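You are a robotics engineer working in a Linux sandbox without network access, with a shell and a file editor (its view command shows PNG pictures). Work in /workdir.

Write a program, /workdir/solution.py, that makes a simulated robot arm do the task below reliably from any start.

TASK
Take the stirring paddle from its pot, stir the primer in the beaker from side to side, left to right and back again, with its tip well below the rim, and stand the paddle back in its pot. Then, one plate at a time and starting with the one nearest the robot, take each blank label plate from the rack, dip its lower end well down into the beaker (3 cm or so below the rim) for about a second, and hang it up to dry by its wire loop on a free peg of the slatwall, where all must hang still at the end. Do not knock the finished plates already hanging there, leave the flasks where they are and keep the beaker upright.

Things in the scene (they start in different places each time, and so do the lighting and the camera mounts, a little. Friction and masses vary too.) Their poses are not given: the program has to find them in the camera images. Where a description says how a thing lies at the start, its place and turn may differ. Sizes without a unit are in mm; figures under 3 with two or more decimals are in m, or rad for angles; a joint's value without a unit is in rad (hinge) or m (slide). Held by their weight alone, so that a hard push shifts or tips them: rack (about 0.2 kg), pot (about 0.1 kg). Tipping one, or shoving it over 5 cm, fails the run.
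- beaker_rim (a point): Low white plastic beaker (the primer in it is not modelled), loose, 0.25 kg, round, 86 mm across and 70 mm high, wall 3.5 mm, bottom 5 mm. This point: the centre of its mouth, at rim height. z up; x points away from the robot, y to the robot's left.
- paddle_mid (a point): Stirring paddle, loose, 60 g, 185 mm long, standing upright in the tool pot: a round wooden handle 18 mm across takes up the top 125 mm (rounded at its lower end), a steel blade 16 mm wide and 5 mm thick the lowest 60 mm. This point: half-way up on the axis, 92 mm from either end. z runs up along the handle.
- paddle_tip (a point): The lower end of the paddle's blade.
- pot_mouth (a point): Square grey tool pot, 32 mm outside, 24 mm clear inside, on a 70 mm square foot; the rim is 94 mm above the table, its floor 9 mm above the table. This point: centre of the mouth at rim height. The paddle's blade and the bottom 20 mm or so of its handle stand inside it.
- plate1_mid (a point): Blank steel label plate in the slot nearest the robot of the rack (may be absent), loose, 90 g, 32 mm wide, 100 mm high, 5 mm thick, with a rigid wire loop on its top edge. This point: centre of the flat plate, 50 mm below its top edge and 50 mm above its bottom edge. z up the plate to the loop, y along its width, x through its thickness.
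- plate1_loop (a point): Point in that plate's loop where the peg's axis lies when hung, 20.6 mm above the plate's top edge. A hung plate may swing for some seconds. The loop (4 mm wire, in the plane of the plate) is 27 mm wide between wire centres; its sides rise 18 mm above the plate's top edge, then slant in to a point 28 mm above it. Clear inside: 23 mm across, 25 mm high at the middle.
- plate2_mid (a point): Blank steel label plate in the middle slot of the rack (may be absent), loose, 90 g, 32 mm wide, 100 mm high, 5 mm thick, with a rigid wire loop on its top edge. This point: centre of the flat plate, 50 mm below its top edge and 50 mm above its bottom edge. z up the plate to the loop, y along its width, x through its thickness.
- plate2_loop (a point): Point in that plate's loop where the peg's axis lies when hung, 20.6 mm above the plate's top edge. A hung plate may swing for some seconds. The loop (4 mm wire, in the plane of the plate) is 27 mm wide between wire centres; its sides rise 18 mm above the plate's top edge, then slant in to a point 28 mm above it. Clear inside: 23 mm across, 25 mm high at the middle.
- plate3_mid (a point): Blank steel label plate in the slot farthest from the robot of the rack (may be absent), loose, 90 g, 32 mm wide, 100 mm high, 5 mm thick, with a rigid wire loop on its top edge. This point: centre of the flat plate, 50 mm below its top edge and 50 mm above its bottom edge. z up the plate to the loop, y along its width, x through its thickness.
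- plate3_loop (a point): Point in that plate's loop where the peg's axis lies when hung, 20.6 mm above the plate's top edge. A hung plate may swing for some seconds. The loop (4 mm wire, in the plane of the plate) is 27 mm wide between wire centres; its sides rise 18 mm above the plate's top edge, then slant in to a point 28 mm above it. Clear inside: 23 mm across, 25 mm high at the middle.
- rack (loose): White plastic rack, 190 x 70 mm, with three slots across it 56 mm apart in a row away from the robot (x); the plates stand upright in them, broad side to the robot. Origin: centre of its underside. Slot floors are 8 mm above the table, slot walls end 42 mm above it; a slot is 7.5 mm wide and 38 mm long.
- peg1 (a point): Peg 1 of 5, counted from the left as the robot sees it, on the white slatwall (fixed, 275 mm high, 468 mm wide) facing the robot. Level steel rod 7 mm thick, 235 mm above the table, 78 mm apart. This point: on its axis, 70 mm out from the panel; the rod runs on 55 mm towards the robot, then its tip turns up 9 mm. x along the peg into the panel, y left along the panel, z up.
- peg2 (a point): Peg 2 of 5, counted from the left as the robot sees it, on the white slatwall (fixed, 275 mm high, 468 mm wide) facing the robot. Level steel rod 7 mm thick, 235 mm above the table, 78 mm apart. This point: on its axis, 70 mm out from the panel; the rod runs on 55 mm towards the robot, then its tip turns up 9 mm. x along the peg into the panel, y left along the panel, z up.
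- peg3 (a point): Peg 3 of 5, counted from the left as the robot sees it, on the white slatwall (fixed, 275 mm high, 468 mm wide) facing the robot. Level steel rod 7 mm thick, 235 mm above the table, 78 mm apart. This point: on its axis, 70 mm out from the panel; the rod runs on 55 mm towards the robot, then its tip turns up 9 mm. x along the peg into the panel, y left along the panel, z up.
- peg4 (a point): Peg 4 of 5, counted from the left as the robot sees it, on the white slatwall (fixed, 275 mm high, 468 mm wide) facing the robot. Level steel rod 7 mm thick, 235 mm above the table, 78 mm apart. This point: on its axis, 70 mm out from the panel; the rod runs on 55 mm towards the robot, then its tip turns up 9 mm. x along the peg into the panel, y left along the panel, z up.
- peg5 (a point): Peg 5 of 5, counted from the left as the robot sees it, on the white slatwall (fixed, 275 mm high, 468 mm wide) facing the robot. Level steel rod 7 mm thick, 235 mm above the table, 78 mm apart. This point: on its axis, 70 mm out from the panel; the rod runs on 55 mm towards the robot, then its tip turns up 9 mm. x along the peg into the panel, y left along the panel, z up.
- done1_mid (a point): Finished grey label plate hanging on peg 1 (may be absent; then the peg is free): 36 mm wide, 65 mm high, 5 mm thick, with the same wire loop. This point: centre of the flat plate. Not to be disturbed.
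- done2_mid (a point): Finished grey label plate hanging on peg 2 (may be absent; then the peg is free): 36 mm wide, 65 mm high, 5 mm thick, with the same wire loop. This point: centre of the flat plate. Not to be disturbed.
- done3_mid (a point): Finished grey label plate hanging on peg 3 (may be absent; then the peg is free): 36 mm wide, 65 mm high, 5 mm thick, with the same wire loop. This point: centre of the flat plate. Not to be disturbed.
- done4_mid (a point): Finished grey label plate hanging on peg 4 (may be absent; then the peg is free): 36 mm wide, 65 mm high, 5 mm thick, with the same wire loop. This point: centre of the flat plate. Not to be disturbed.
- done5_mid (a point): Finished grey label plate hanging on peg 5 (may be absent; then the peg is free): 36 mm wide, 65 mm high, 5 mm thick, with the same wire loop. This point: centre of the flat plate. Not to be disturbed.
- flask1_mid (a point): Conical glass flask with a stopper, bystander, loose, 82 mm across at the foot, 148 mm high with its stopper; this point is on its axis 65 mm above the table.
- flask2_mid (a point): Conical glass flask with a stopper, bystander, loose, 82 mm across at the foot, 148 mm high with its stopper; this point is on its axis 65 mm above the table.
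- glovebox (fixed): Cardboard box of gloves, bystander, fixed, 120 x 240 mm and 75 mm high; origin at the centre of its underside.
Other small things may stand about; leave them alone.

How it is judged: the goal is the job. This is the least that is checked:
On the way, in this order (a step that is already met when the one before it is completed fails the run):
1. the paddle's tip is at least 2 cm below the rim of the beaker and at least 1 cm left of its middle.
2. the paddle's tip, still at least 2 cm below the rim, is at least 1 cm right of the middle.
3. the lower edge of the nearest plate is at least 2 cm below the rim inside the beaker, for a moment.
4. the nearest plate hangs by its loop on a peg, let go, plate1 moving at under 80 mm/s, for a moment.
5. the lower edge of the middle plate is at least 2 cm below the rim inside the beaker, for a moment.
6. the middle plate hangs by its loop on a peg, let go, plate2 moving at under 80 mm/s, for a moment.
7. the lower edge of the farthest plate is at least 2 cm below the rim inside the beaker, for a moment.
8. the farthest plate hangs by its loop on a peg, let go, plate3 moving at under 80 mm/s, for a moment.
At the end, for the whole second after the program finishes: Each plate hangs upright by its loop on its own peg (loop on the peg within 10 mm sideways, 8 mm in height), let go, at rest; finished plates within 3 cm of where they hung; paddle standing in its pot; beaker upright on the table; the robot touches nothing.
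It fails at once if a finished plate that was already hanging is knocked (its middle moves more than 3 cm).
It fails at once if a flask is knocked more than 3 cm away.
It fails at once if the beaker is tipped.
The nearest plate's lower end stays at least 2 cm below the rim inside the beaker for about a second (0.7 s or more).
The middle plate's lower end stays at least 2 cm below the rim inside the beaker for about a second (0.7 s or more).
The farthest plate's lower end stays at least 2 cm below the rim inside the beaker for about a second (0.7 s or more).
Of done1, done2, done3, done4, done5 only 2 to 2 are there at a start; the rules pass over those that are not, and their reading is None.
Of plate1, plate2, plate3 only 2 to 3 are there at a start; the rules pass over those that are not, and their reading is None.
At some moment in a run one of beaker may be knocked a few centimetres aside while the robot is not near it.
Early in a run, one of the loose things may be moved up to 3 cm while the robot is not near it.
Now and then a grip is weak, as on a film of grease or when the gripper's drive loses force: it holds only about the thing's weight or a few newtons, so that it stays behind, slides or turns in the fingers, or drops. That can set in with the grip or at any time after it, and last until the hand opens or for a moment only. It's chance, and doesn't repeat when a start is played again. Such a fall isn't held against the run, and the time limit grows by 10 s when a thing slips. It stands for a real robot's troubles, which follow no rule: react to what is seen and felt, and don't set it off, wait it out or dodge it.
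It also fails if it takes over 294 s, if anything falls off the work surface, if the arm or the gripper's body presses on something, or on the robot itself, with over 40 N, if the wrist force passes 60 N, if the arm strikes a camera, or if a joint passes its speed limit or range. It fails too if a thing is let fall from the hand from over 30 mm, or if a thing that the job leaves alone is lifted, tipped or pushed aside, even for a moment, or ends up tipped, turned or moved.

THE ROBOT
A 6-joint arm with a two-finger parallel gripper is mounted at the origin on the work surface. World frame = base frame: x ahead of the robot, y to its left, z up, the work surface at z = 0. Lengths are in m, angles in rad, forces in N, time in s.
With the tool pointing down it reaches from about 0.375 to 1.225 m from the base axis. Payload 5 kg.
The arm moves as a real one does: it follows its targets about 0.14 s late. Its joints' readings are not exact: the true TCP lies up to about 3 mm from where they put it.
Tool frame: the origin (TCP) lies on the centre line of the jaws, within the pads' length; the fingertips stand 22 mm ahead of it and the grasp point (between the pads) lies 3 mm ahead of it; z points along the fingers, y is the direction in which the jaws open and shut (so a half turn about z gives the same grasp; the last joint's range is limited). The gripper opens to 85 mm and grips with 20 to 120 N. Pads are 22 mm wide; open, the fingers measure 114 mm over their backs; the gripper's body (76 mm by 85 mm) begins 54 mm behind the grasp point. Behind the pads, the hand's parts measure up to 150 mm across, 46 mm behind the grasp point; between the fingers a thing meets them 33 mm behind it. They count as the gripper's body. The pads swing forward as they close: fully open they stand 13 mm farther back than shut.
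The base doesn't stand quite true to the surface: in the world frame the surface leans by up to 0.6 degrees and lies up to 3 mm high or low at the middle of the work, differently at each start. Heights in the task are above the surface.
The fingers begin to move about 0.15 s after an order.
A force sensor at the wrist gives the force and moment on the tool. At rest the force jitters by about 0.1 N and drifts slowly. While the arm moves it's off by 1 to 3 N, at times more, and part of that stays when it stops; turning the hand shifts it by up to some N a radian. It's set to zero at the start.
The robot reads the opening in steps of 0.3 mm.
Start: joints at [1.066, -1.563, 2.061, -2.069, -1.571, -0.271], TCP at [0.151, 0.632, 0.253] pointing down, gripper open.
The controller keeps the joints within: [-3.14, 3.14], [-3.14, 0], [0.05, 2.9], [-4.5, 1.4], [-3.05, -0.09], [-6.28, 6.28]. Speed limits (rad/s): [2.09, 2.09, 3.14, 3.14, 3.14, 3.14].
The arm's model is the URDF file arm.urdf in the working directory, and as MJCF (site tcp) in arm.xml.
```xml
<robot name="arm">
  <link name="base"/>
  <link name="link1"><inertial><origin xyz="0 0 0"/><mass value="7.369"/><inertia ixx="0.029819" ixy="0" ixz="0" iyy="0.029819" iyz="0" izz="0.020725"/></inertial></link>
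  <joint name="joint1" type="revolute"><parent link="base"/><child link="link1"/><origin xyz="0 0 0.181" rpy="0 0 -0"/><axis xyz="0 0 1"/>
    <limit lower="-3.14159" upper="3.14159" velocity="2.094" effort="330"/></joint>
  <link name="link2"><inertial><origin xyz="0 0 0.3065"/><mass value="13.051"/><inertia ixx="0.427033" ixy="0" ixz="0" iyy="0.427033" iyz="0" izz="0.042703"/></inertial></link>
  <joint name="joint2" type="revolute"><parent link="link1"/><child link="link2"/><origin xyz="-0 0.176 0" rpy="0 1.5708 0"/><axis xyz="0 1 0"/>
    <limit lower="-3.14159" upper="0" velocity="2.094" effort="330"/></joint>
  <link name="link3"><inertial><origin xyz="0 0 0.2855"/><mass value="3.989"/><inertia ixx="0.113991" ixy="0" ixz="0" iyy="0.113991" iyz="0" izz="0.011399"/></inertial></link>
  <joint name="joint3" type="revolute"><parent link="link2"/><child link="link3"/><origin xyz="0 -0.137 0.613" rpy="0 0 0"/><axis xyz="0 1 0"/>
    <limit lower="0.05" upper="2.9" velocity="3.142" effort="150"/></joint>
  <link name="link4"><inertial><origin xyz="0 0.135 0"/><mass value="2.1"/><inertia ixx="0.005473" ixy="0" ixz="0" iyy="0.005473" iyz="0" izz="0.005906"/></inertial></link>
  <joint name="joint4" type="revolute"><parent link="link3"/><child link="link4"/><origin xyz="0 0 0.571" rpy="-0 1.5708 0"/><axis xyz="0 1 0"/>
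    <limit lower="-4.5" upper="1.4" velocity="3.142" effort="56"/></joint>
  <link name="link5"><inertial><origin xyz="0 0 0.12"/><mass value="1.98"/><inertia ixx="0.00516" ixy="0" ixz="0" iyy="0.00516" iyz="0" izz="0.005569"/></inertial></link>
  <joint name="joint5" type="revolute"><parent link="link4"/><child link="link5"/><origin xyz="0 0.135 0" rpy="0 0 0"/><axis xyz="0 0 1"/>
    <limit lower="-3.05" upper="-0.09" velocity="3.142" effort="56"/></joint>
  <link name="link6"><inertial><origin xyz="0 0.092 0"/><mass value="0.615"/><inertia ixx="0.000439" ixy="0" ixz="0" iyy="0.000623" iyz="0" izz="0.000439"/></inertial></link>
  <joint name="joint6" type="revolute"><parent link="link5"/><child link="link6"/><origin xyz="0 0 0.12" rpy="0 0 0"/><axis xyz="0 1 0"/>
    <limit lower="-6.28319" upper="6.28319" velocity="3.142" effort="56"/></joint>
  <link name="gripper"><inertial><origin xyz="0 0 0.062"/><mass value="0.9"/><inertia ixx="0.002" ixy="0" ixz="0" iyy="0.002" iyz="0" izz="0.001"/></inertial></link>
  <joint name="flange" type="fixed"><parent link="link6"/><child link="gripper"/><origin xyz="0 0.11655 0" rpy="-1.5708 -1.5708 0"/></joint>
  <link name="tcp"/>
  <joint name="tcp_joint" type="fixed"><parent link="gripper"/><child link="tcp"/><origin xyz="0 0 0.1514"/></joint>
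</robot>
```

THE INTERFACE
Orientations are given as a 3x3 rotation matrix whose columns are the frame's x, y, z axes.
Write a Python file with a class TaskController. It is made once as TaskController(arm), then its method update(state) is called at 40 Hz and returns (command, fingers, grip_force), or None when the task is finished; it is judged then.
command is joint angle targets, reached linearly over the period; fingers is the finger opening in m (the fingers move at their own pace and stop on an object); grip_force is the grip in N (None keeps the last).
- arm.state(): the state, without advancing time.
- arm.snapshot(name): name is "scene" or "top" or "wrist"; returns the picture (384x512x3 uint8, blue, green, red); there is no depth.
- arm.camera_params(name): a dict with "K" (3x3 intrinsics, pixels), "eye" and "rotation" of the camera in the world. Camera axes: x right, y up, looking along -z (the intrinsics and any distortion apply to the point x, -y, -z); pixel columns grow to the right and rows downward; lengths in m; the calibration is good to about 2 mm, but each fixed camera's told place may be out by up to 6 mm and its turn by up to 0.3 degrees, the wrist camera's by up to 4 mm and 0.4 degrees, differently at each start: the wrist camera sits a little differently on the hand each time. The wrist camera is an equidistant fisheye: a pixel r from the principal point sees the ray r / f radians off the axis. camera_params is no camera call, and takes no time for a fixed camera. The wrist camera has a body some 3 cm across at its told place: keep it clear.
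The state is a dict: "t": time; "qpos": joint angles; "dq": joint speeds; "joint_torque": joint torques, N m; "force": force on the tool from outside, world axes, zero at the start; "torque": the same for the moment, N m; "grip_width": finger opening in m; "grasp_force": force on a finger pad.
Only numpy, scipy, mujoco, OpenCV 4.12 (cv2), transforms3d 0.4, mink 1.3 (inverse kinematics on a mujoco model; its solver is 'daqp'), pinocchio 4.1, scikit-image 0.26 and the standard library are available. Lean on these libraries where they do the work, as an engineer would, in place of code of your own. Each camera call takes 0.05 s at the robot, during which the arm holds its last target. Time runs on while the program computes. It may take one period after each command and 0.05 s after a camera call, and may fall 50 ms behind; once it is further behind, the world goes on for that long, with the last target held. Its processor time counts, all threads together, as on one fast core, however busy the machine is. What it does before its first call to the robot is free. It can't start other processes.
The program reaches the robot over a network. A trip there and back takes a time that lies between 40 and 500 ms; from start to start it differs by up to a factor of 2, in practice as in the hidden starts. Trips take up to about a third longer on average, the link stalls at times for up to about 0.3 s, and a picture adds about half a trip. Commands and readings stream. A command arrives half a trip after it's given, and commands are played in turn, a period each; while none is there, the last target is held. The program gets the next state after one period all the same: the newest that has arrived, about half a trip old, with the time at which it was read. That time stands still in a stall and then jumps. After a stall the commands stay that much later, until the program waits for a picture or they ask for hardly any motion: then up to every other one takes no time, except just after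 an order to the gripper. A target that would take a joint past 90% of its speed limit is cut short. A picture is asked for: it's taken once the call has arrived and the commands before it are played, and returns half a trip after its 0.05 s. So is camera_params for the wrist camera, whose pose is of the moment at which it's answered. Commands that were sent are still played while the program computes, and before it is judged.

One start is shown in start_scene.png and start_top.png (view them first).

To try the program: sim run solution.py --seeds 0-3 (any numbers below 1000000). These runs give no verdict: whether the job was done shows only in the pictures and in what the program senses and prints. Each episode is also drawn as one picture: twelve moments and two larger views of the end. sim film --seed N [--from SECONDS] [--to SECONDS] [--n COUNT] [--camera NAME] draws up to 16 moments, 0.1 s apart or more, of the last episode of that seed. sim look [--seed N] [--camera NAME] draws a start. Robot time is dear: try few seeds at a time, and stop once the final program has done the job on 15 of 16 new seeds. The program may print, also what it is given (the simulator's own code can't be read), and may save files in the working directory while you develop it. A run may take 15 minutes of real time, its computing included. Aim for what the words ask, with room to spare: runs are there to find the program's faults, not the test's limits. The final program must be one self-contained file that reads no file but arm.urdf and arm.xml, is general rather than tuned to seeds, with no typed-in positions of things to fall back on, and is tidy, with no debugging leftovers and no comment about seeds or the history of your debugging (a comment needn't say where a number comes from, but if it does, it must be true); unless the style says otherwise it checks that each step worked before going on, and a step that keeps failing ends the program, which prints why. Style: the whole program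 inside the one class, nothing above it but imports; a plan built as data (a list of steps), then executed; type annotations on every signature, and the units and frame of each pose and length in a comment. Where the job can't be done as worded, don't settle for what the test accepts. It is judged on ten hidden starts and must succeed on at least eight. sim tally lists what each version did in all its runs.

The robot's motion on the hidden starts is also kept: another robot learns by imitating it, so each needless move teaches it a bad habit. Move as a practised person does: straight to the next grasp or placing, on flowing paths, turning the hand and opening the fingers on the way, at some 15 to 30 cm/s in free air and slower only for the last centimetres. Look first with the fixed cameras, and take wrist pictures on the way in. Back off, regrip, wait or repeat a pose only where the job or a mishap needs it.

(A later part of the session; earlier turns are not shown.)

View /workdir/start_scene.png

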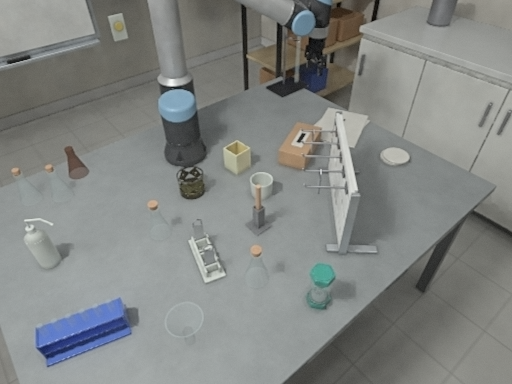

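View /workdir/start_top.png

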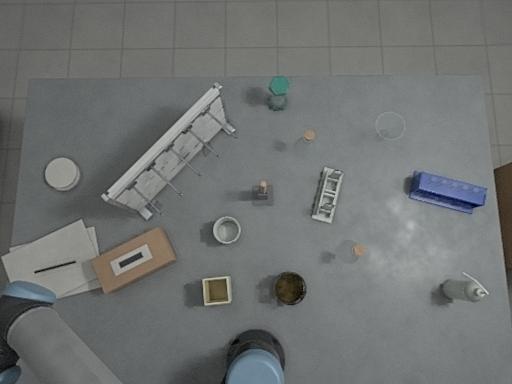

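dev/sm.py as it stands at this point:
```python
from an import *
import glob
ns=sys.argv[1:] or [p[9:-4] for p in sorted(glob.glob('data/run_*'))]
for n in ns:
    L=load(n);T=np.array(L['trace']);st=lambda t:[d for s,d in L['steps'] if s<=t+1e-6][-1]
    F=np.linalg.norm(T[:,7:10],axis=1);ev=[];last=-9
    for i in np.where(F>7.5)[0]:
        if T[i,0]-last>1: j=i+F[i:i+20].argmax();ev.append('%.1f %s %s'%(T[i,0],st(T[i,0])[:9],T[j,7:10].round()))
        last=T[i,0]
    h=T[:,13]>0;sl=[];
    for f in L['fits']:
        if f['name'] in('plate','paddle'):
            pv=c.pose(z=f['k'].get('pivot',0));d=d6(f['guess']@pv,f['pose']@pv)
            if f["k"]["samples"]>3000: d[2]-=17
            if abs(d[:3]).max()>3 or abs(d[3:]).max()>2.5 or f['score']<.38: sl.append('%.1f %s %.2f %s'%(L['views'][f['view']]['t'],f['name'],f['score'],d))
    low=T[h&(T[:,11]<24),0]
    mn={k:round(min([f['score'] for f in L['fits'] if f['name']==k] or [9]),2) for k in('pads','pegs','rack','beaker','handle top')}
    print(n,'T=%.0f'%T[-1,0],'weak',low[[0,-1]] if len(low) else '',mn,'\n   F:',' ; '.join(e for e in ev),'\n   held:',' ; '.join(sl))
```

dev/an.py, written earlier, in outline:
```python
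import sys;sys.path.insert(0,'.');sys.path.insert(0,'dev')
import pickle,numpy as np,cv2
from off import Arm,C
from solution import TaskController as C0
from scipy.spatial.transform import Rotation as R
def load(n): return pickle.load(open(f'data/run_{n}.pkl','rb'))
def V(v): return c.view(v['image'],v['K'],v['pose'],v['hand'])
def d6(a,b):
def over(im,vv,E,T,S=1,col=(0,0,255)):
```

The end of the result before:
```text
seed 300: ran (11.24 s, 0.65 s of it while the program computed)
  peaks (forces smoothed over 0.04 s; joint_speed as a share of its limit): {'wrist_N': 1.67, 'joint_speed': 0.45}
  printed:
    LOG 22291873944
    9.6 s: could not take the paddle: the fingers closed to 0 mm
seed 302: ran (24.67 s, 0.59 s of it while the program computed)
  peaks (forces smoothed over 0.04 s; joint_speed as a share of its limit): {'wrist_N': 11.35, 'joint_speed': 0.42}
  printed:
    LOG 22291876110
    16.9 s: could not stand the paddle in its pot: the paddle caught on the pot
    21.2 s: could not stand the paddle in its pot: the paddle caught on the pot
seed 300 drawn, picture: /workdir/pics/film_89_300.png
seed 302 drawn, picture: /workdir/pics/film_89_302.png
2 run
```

```bash
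cd /workdir; python dev/an.py 22291873944 0 30; cp pics/z.png pics/z2.png; python dev/an.py 22291876110 4 30; python dev/sm.py 22291876110; python - <<'E'
import cv2,numpy as np
a=cv2.imread('pics/z2.png');b=cv2.imread('pics/z.png');cv2.imwrite('pics/z.png',np.vstack([a,b]))
E
```

View /workdir/pics/z.png

```text
2 0.4 survey the ta pads 0.82 [-2.4  3.1 -1.  -0.   0.   0. ] [153.1 629.3 254.3]
3 4.2 find the free pegs 0.36 [20.7 -1.7  2.2  0.1  0.   0.5] [688.2 112.1 237.2]
3 4.2 find the free pegs 0.43 [20.7 -1.7  1.7  0.  -0.   0.8] [639.2 172.7 236.7]
3 4.2 find the free pegs 0.36 [19.8 -1.7  1.7 -0.2  0.   1. ] [589.4 232.8 236.7]
3 4.2 find the free finished 0.11 [-2.4 -0.  -0.4  0.  -0.   0.8] [549.  300.6 236.4]
3 4.2 find the free finished 0.44 [-13.1  -0.4  -0.7   0.   -0.    0.4] [591.  233.6 236.1]
3 4.2 find the free finished -0.0 [-29.5   0.    0.8   0.    0.   -0.3] [628.  163.5 237.6]
3 4.2 find the free finished 0.47 [-13.3  -0.   -0.    0.   -0.    1.7] [690.4 113.9 236.7]
3 4.2 find the free finished 0.11 [-26.    0.4  -0.5   0.   -0.    2.6] [730.3  46.1 236.2]
4 6.1 take the padd handle top 0.54 [13.7 -9.9  0.7  0.   0.   0. ] [ 715.  -120.9    9.7]
4 6.1 take the padd pot 0.1 [10.6  6.7 -0.1  0.   0.  -2.5] [ 725.6 -114.2    0.6]
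3 4.5 find the free pegs 0.37 [-4.4  1.3  1.9 -0.1 -0.  -0.4] [693.3  90.9 236.9]
3 4.5 find the free pegs 0.47 [-4.   1.1  1.8 -0.2 -0.  -0.2] [639.4 147.1 236.8]
3 4.5 find the free pegs 0.4 [-2.3  0.9  1.8 -0.2 -0.   0.2] [586.4 204.  236.8]
3 4.5 find the free finished 0.13 [ 6.  -0.2 -0.3  0.   0.   4.7] [546.3 273.8 236.1]
3 4.5 find the free finished 0.46 [ 1.4 -0.4 -0.  -0.   0.   2.9] [597.3 214.3 236.6]
3 4.5 find the free finished 0.45 [-21.4  -0.3  -0.2   0.    0.   -1.6] [634.9 142.4 236.6]
3 4.5 find the free finished 0.03 [-19.9   0.4  -0.    0.    0.    6. ] [689.6  87.7 237. ]
3 4.5 find the free finished 0.12 [-18.7  -0.1   0.4  -0.    0.   -3.1] [745.   32.1 237.7]
4 6.1 take the padd handle top 0.81 [1.  1.5 2.3 0.  0.  0. ] [658.5 -47.3  11.3]
4 6.1 take the padd pot 0.31 [ -0.7  -0.1   0.2   0.    0.  -10. ] [657.8 -47.5   2.6]
5 9.6 stir paddle 0.53 [-2.   0.  -5.3 -0.   0.   0. ] [412.3  48.5 109.7]
5 9.6 stir paddle 0.66 [-1.6 -0.  16.1  3.6  7.   0. ] [390.1  52.1 115.7]
5 9.6 stir beaker 0.66 [-21.8 -17.7   2.6   0.    0.    0. ] [438.2  47.3  72.6]
6 14.3 stand the pad paddle 0.65 [ 0.5 -0.   1.4 -0.   0.4  0. ] [601.4 -66.7 137.9]
6 14.3 stand the pad paddle 0.65 [ 0.3  0.  18.   0.5  0.8  0. ] [599.6 -65.8 137.5]
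6 14.3 stand the pad pot 0.43 [-0.3  0.4  0.3  0.   0.   5.2] [657.5 -47.    2.9]
7 18.6 stand the pad paddle 0.65 [ 0.4 -0.   1.  -0.   0.3  0. ] [601.8 -66.3 137.9]
7 18.6 stand the pad paddle 0.65 [ 0.6 -0.  19.3  0.5  1.1  0. ] [599.1 -65.5 139.2]
7 18.6 stand the pad pot 0.44 [-12.7   0.6   0.2   0.    0.   -0.3] [644.9 -45.4   3.1]
22291876110 T=23 weak  {'pads': 0.8, 'pegs': 0.37, 'rack': 9, 'beaker': 0.66, 'handle top': 0.81} 
   F: 16.3 stand the [ 1. -0. 16.] 
   held: 9.6 paddle 0.53 [-2.   0.  -5.3 -0.   0.   0. ] ; 9.6 paddle 0.66 [-1.6 -0.  -0.9  3.6  7.   0. ]
```

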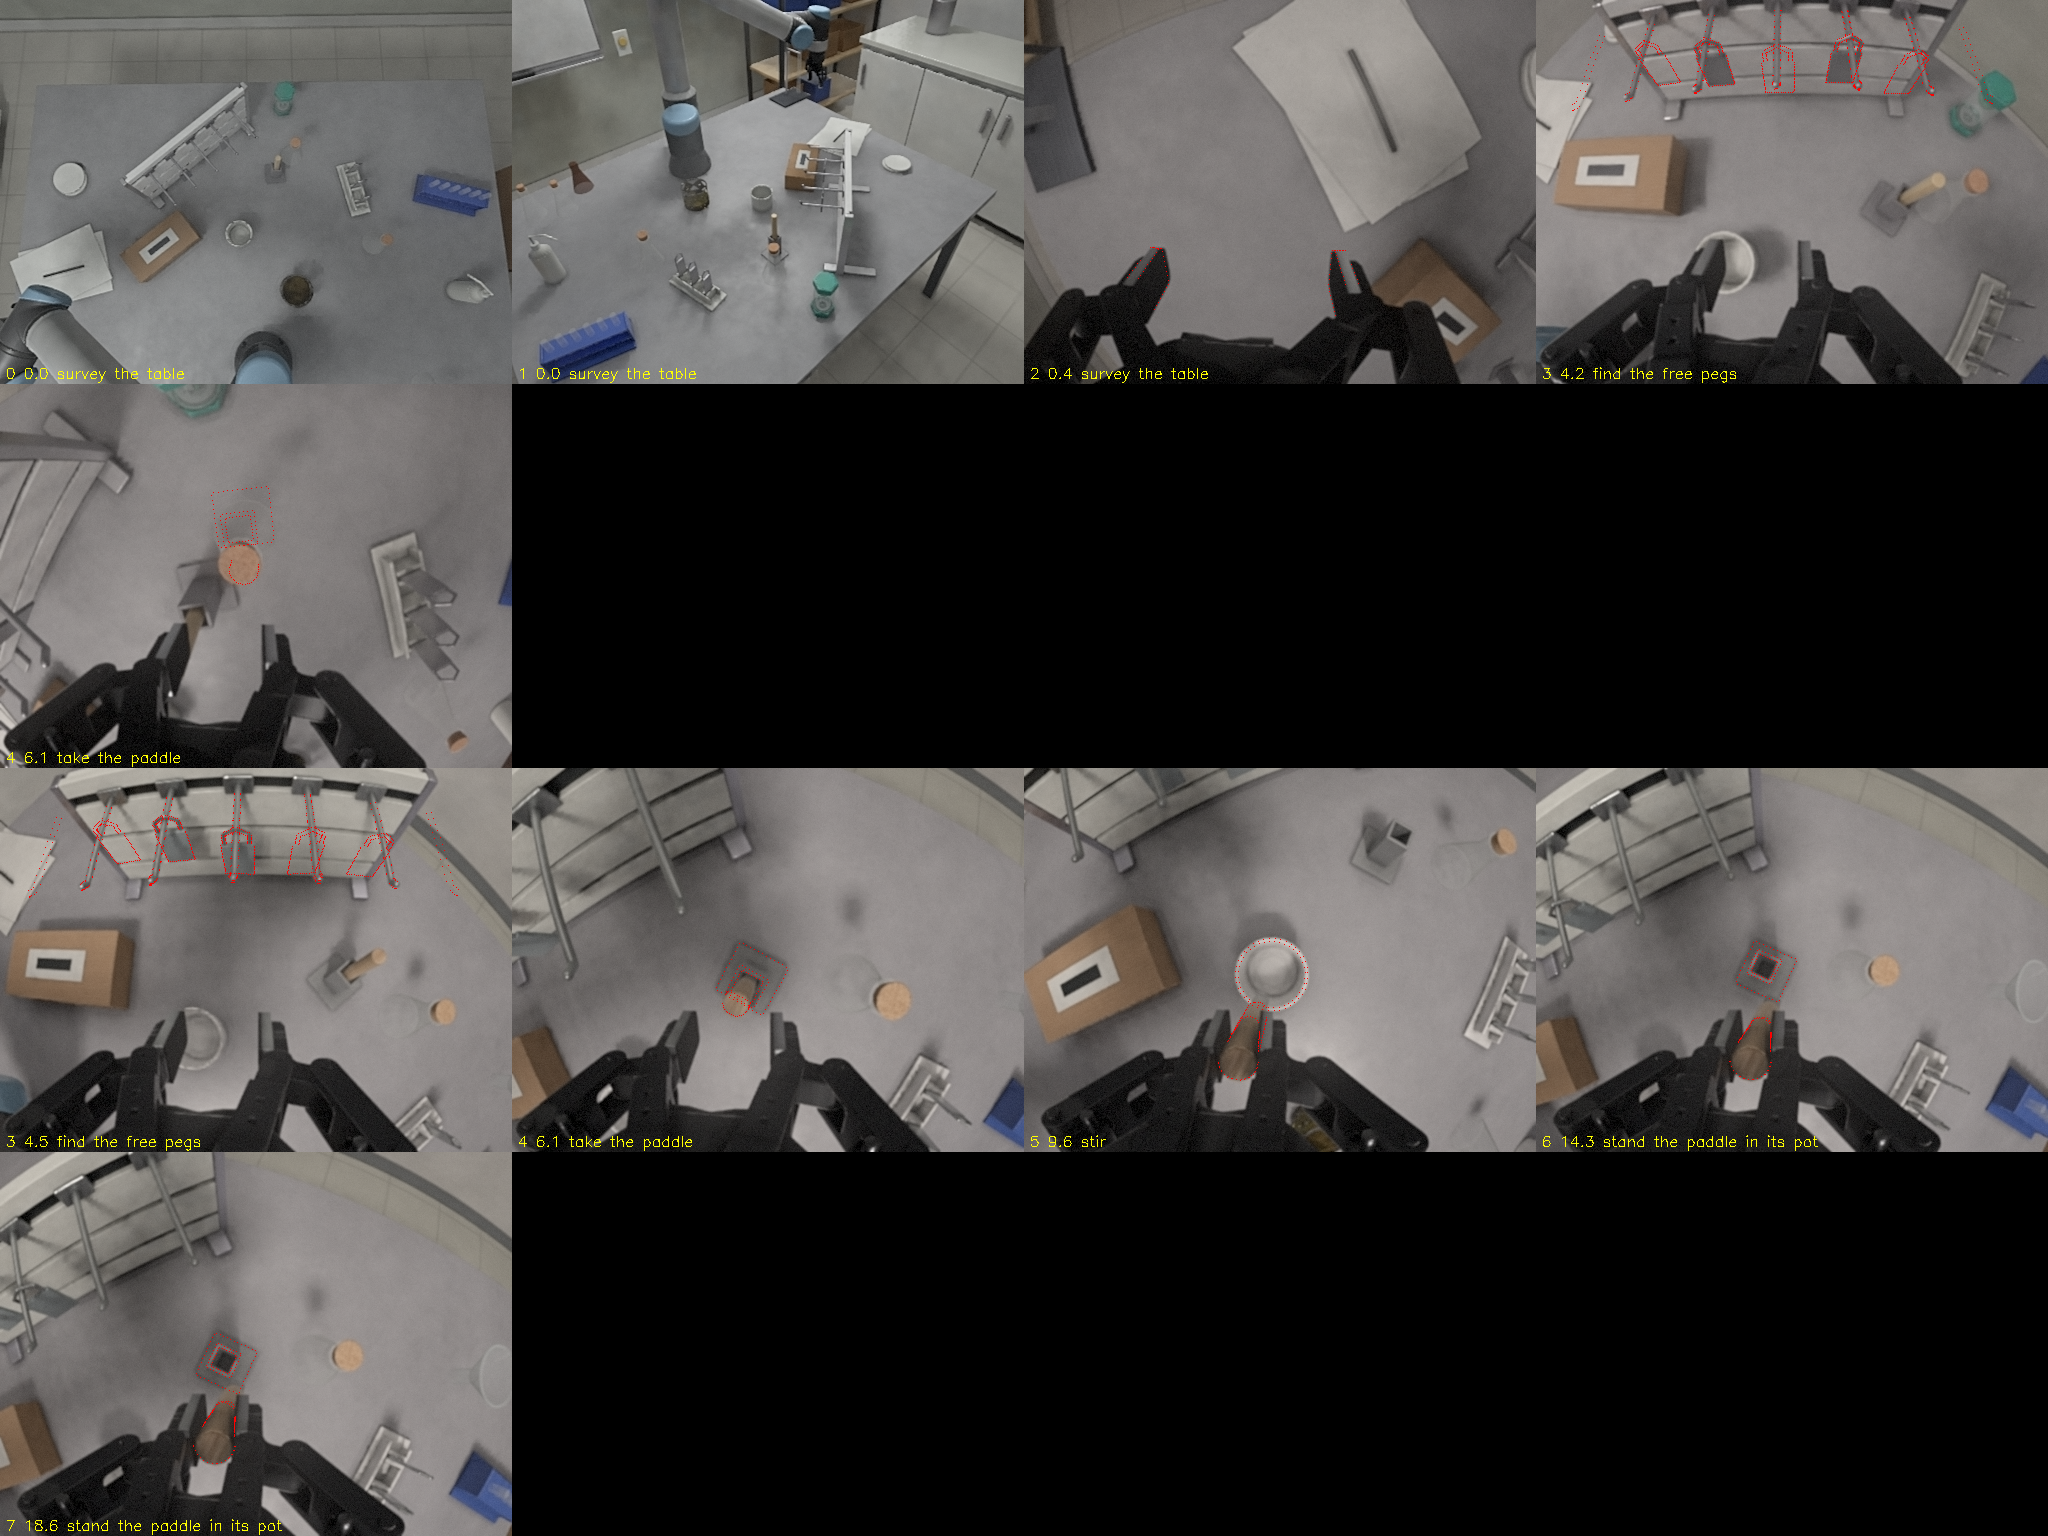

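```bash
cd /workdir; cat > dev/t3.py <<'E'
from an import *
import glob
ims=[]
for n,which in ((22291876110,(0,1)),(220951537,(0,1)),(220951672,(0,)),(221993997,(0,)),(222361616,(0,1))):
    L=load(n);F=[f for f in L['fits'] if f['name']=='paddle']
    for j in which:
        a,b=F[2*j:2*j+2];v=L['views'][a['view']];vv=V(v);S=4
        im=cv2.resize(np.uint8(np.clip(v['image']*1.5,0,255)),None,fx=S,fy=S,interpolation=cv2.INTER_CUBIC)
        over(im,vv,a['edges'],a['pose'],S,(0,0,255));over(im,vv,b['edges'],b['pose'],S,(0,255,0))
        cv2.putText(im,'%.2f %.2f'%(a['score'],b['score']),(170*S,215*S),0,.7,(255,255,255))
        ims.append(im[205*S:325*S,165*S:285*S])
cv2.imwrite('pics/z.png',np.vstack([np.hstack(ims[j:j+4]) for j in range(0,len(ims),4)]))
for p in sorted(glob.glob('data/run_22*')):
    L=load(p[9:-4]);F=[f for f in L['fits'] if f['name']=='paddle'];pv=c.pose(z=.168)
    print(p[9:-4],*['%.2f %.2f %s'%(a['score'],b['score'],d6(a['guess']@pv,b['pose']@pv)[[0,2,3,4]]) for a,b in zip(F[::2],F[1::2])],sep=' | ')
E
python dev/t3.py
```

View /workdir/pics/z.png

```text
220334498 | 0.76 0.76 [-1.9 -0.7 -0.2 -1.2] | 0.75 0.75 [-2.4 -1.6 -0.3 -1.6]
220334500 | 0.60 0.66 [ -3.6 -39.3   1.3   5.7] | 0.72 0.73 [-2.3 -2.7 -0.2 -0.7]
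220334703 | 0.70 0.71 [-3.3 -8.8 -0.  -0.8]
220334844 | 0.72 0.73 [-0.6  1.1  0.2 -0. ] | 0.71 0.72 [-6.6 -7.   0.5 -2.2]
220387017 | 0.71 0.71 [ 0.   1.3  0.  -0.6]
220399165 | 0.70 0.69 [-2.7 -6.6  0.2  0.4] | 0.69 0.68 [-4.3 -8.1  0.2 -0.6]
220951444 | 0.77 0.77 [-4.2 -8.1 -0.2 -1. ] | 0.77 0.77 [-4.6 -8.7 -0.3 -1.3]
220951537 | 0.64 0.65 [ -4.  -25.8   1.    2.8] | 0.64 0.68 [-6.2 -7.9  0.5 -1.8]
220951672 | 0.66 0.67 [ -7.1 -10.4   0.   -1.8] | 0.66 0.71 [ -7.3 -12.5   0.3  -1.7]
220951760 | 0.74 0.74 [-2.9 -2.  -0.  -1.1] | 0.73 0.73 [-3.  -2.1 -0.1 -1.2]
221043670 | 0.65 0.65 [-3.5 -3.6 -0.1 -0.4] | 0.63 0.64 [-3.1 -3.  -0.2 -0.5]
221053717
221080406 | 0.64 0.65 [-4.4 -7.4  0.6 -2. ] | 0.66 0.68 [-3.5 -6.6  0.4 -1.6]
221088326 | 0.72 0.72 [-3.2  0.9  0.3 -1.2] | 0.68 0.68 [-1.2  0.7  0.1 -0.1]
221623524 | 0.60 0.66 [ -4.1 -41.8   1.3   5.8] | 0.71 0.73 [-3.8 -4.5 -0.2 -1.3]
221623525 | 0.76 0.76 [-2.3 -1.3 -0.1 -1.3] | 0.75 0.75 [-2.2 -1.4 -0.3 -1.5]
221623540 | 0.69 0.70 [-4.6 -4.2  0.4 -1.1] | 0.68 0.68 [-2.8 -2.   0.2 -0.5]
221623582 | 0.71 0.73 [0.1 2.7 0.3 0.1] | 0.72 0.73 [0.6 2.  0.3 0.3]
221993997 | 0.61 0.66 [ -3.7 -39.2   1.2   5.6] | 0.72 0.73 [-2.  -2.4 -0.2 -0.6]
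221994131 | 0.69 0.70 [-3.8 -3.5  0.3 -0.8] | 0.68 0.69 [-4.4 -4.   0.3 -1.1]
221994433 | 0.71 0.72 [-0.3  2.2  0.2  0.1] | 0.72 0.73 [-0.1  1.4  0.3  0. ]
221994521 | 0.77 0.76 [-1.9 -0.8 -0.2 -1.2] | 0.76 0.76 [-1.7 -0.9 -0.3 -1.3]
222361220
222361616 | 0.61 0.61 [4.4 4.2 0.4 1.2] | 0.33 0.60 [  7.1 -38.8  -0.1   1.6]
222361617 | 0.68 0.68 [-1.8  0.8 -0.2 -0.7] | 0.68 0.68 [-2.5 -0.3 -0.3 -1. ]
22260220158 | 0.68 0.68 [-1.4  1.  -0.3 -0.7] | 0.68 0.68 [-1.9  0.2 -0.4 -0.9]
22291873944
22291876110 | 0.53 0.66 [-1.6 -0.9  3.6  7. ] | 0.65 0.65 [0.3 1.  0.5 0.8] | 0.65 0.65 [0.6 2.3 0.5 1.1]
```

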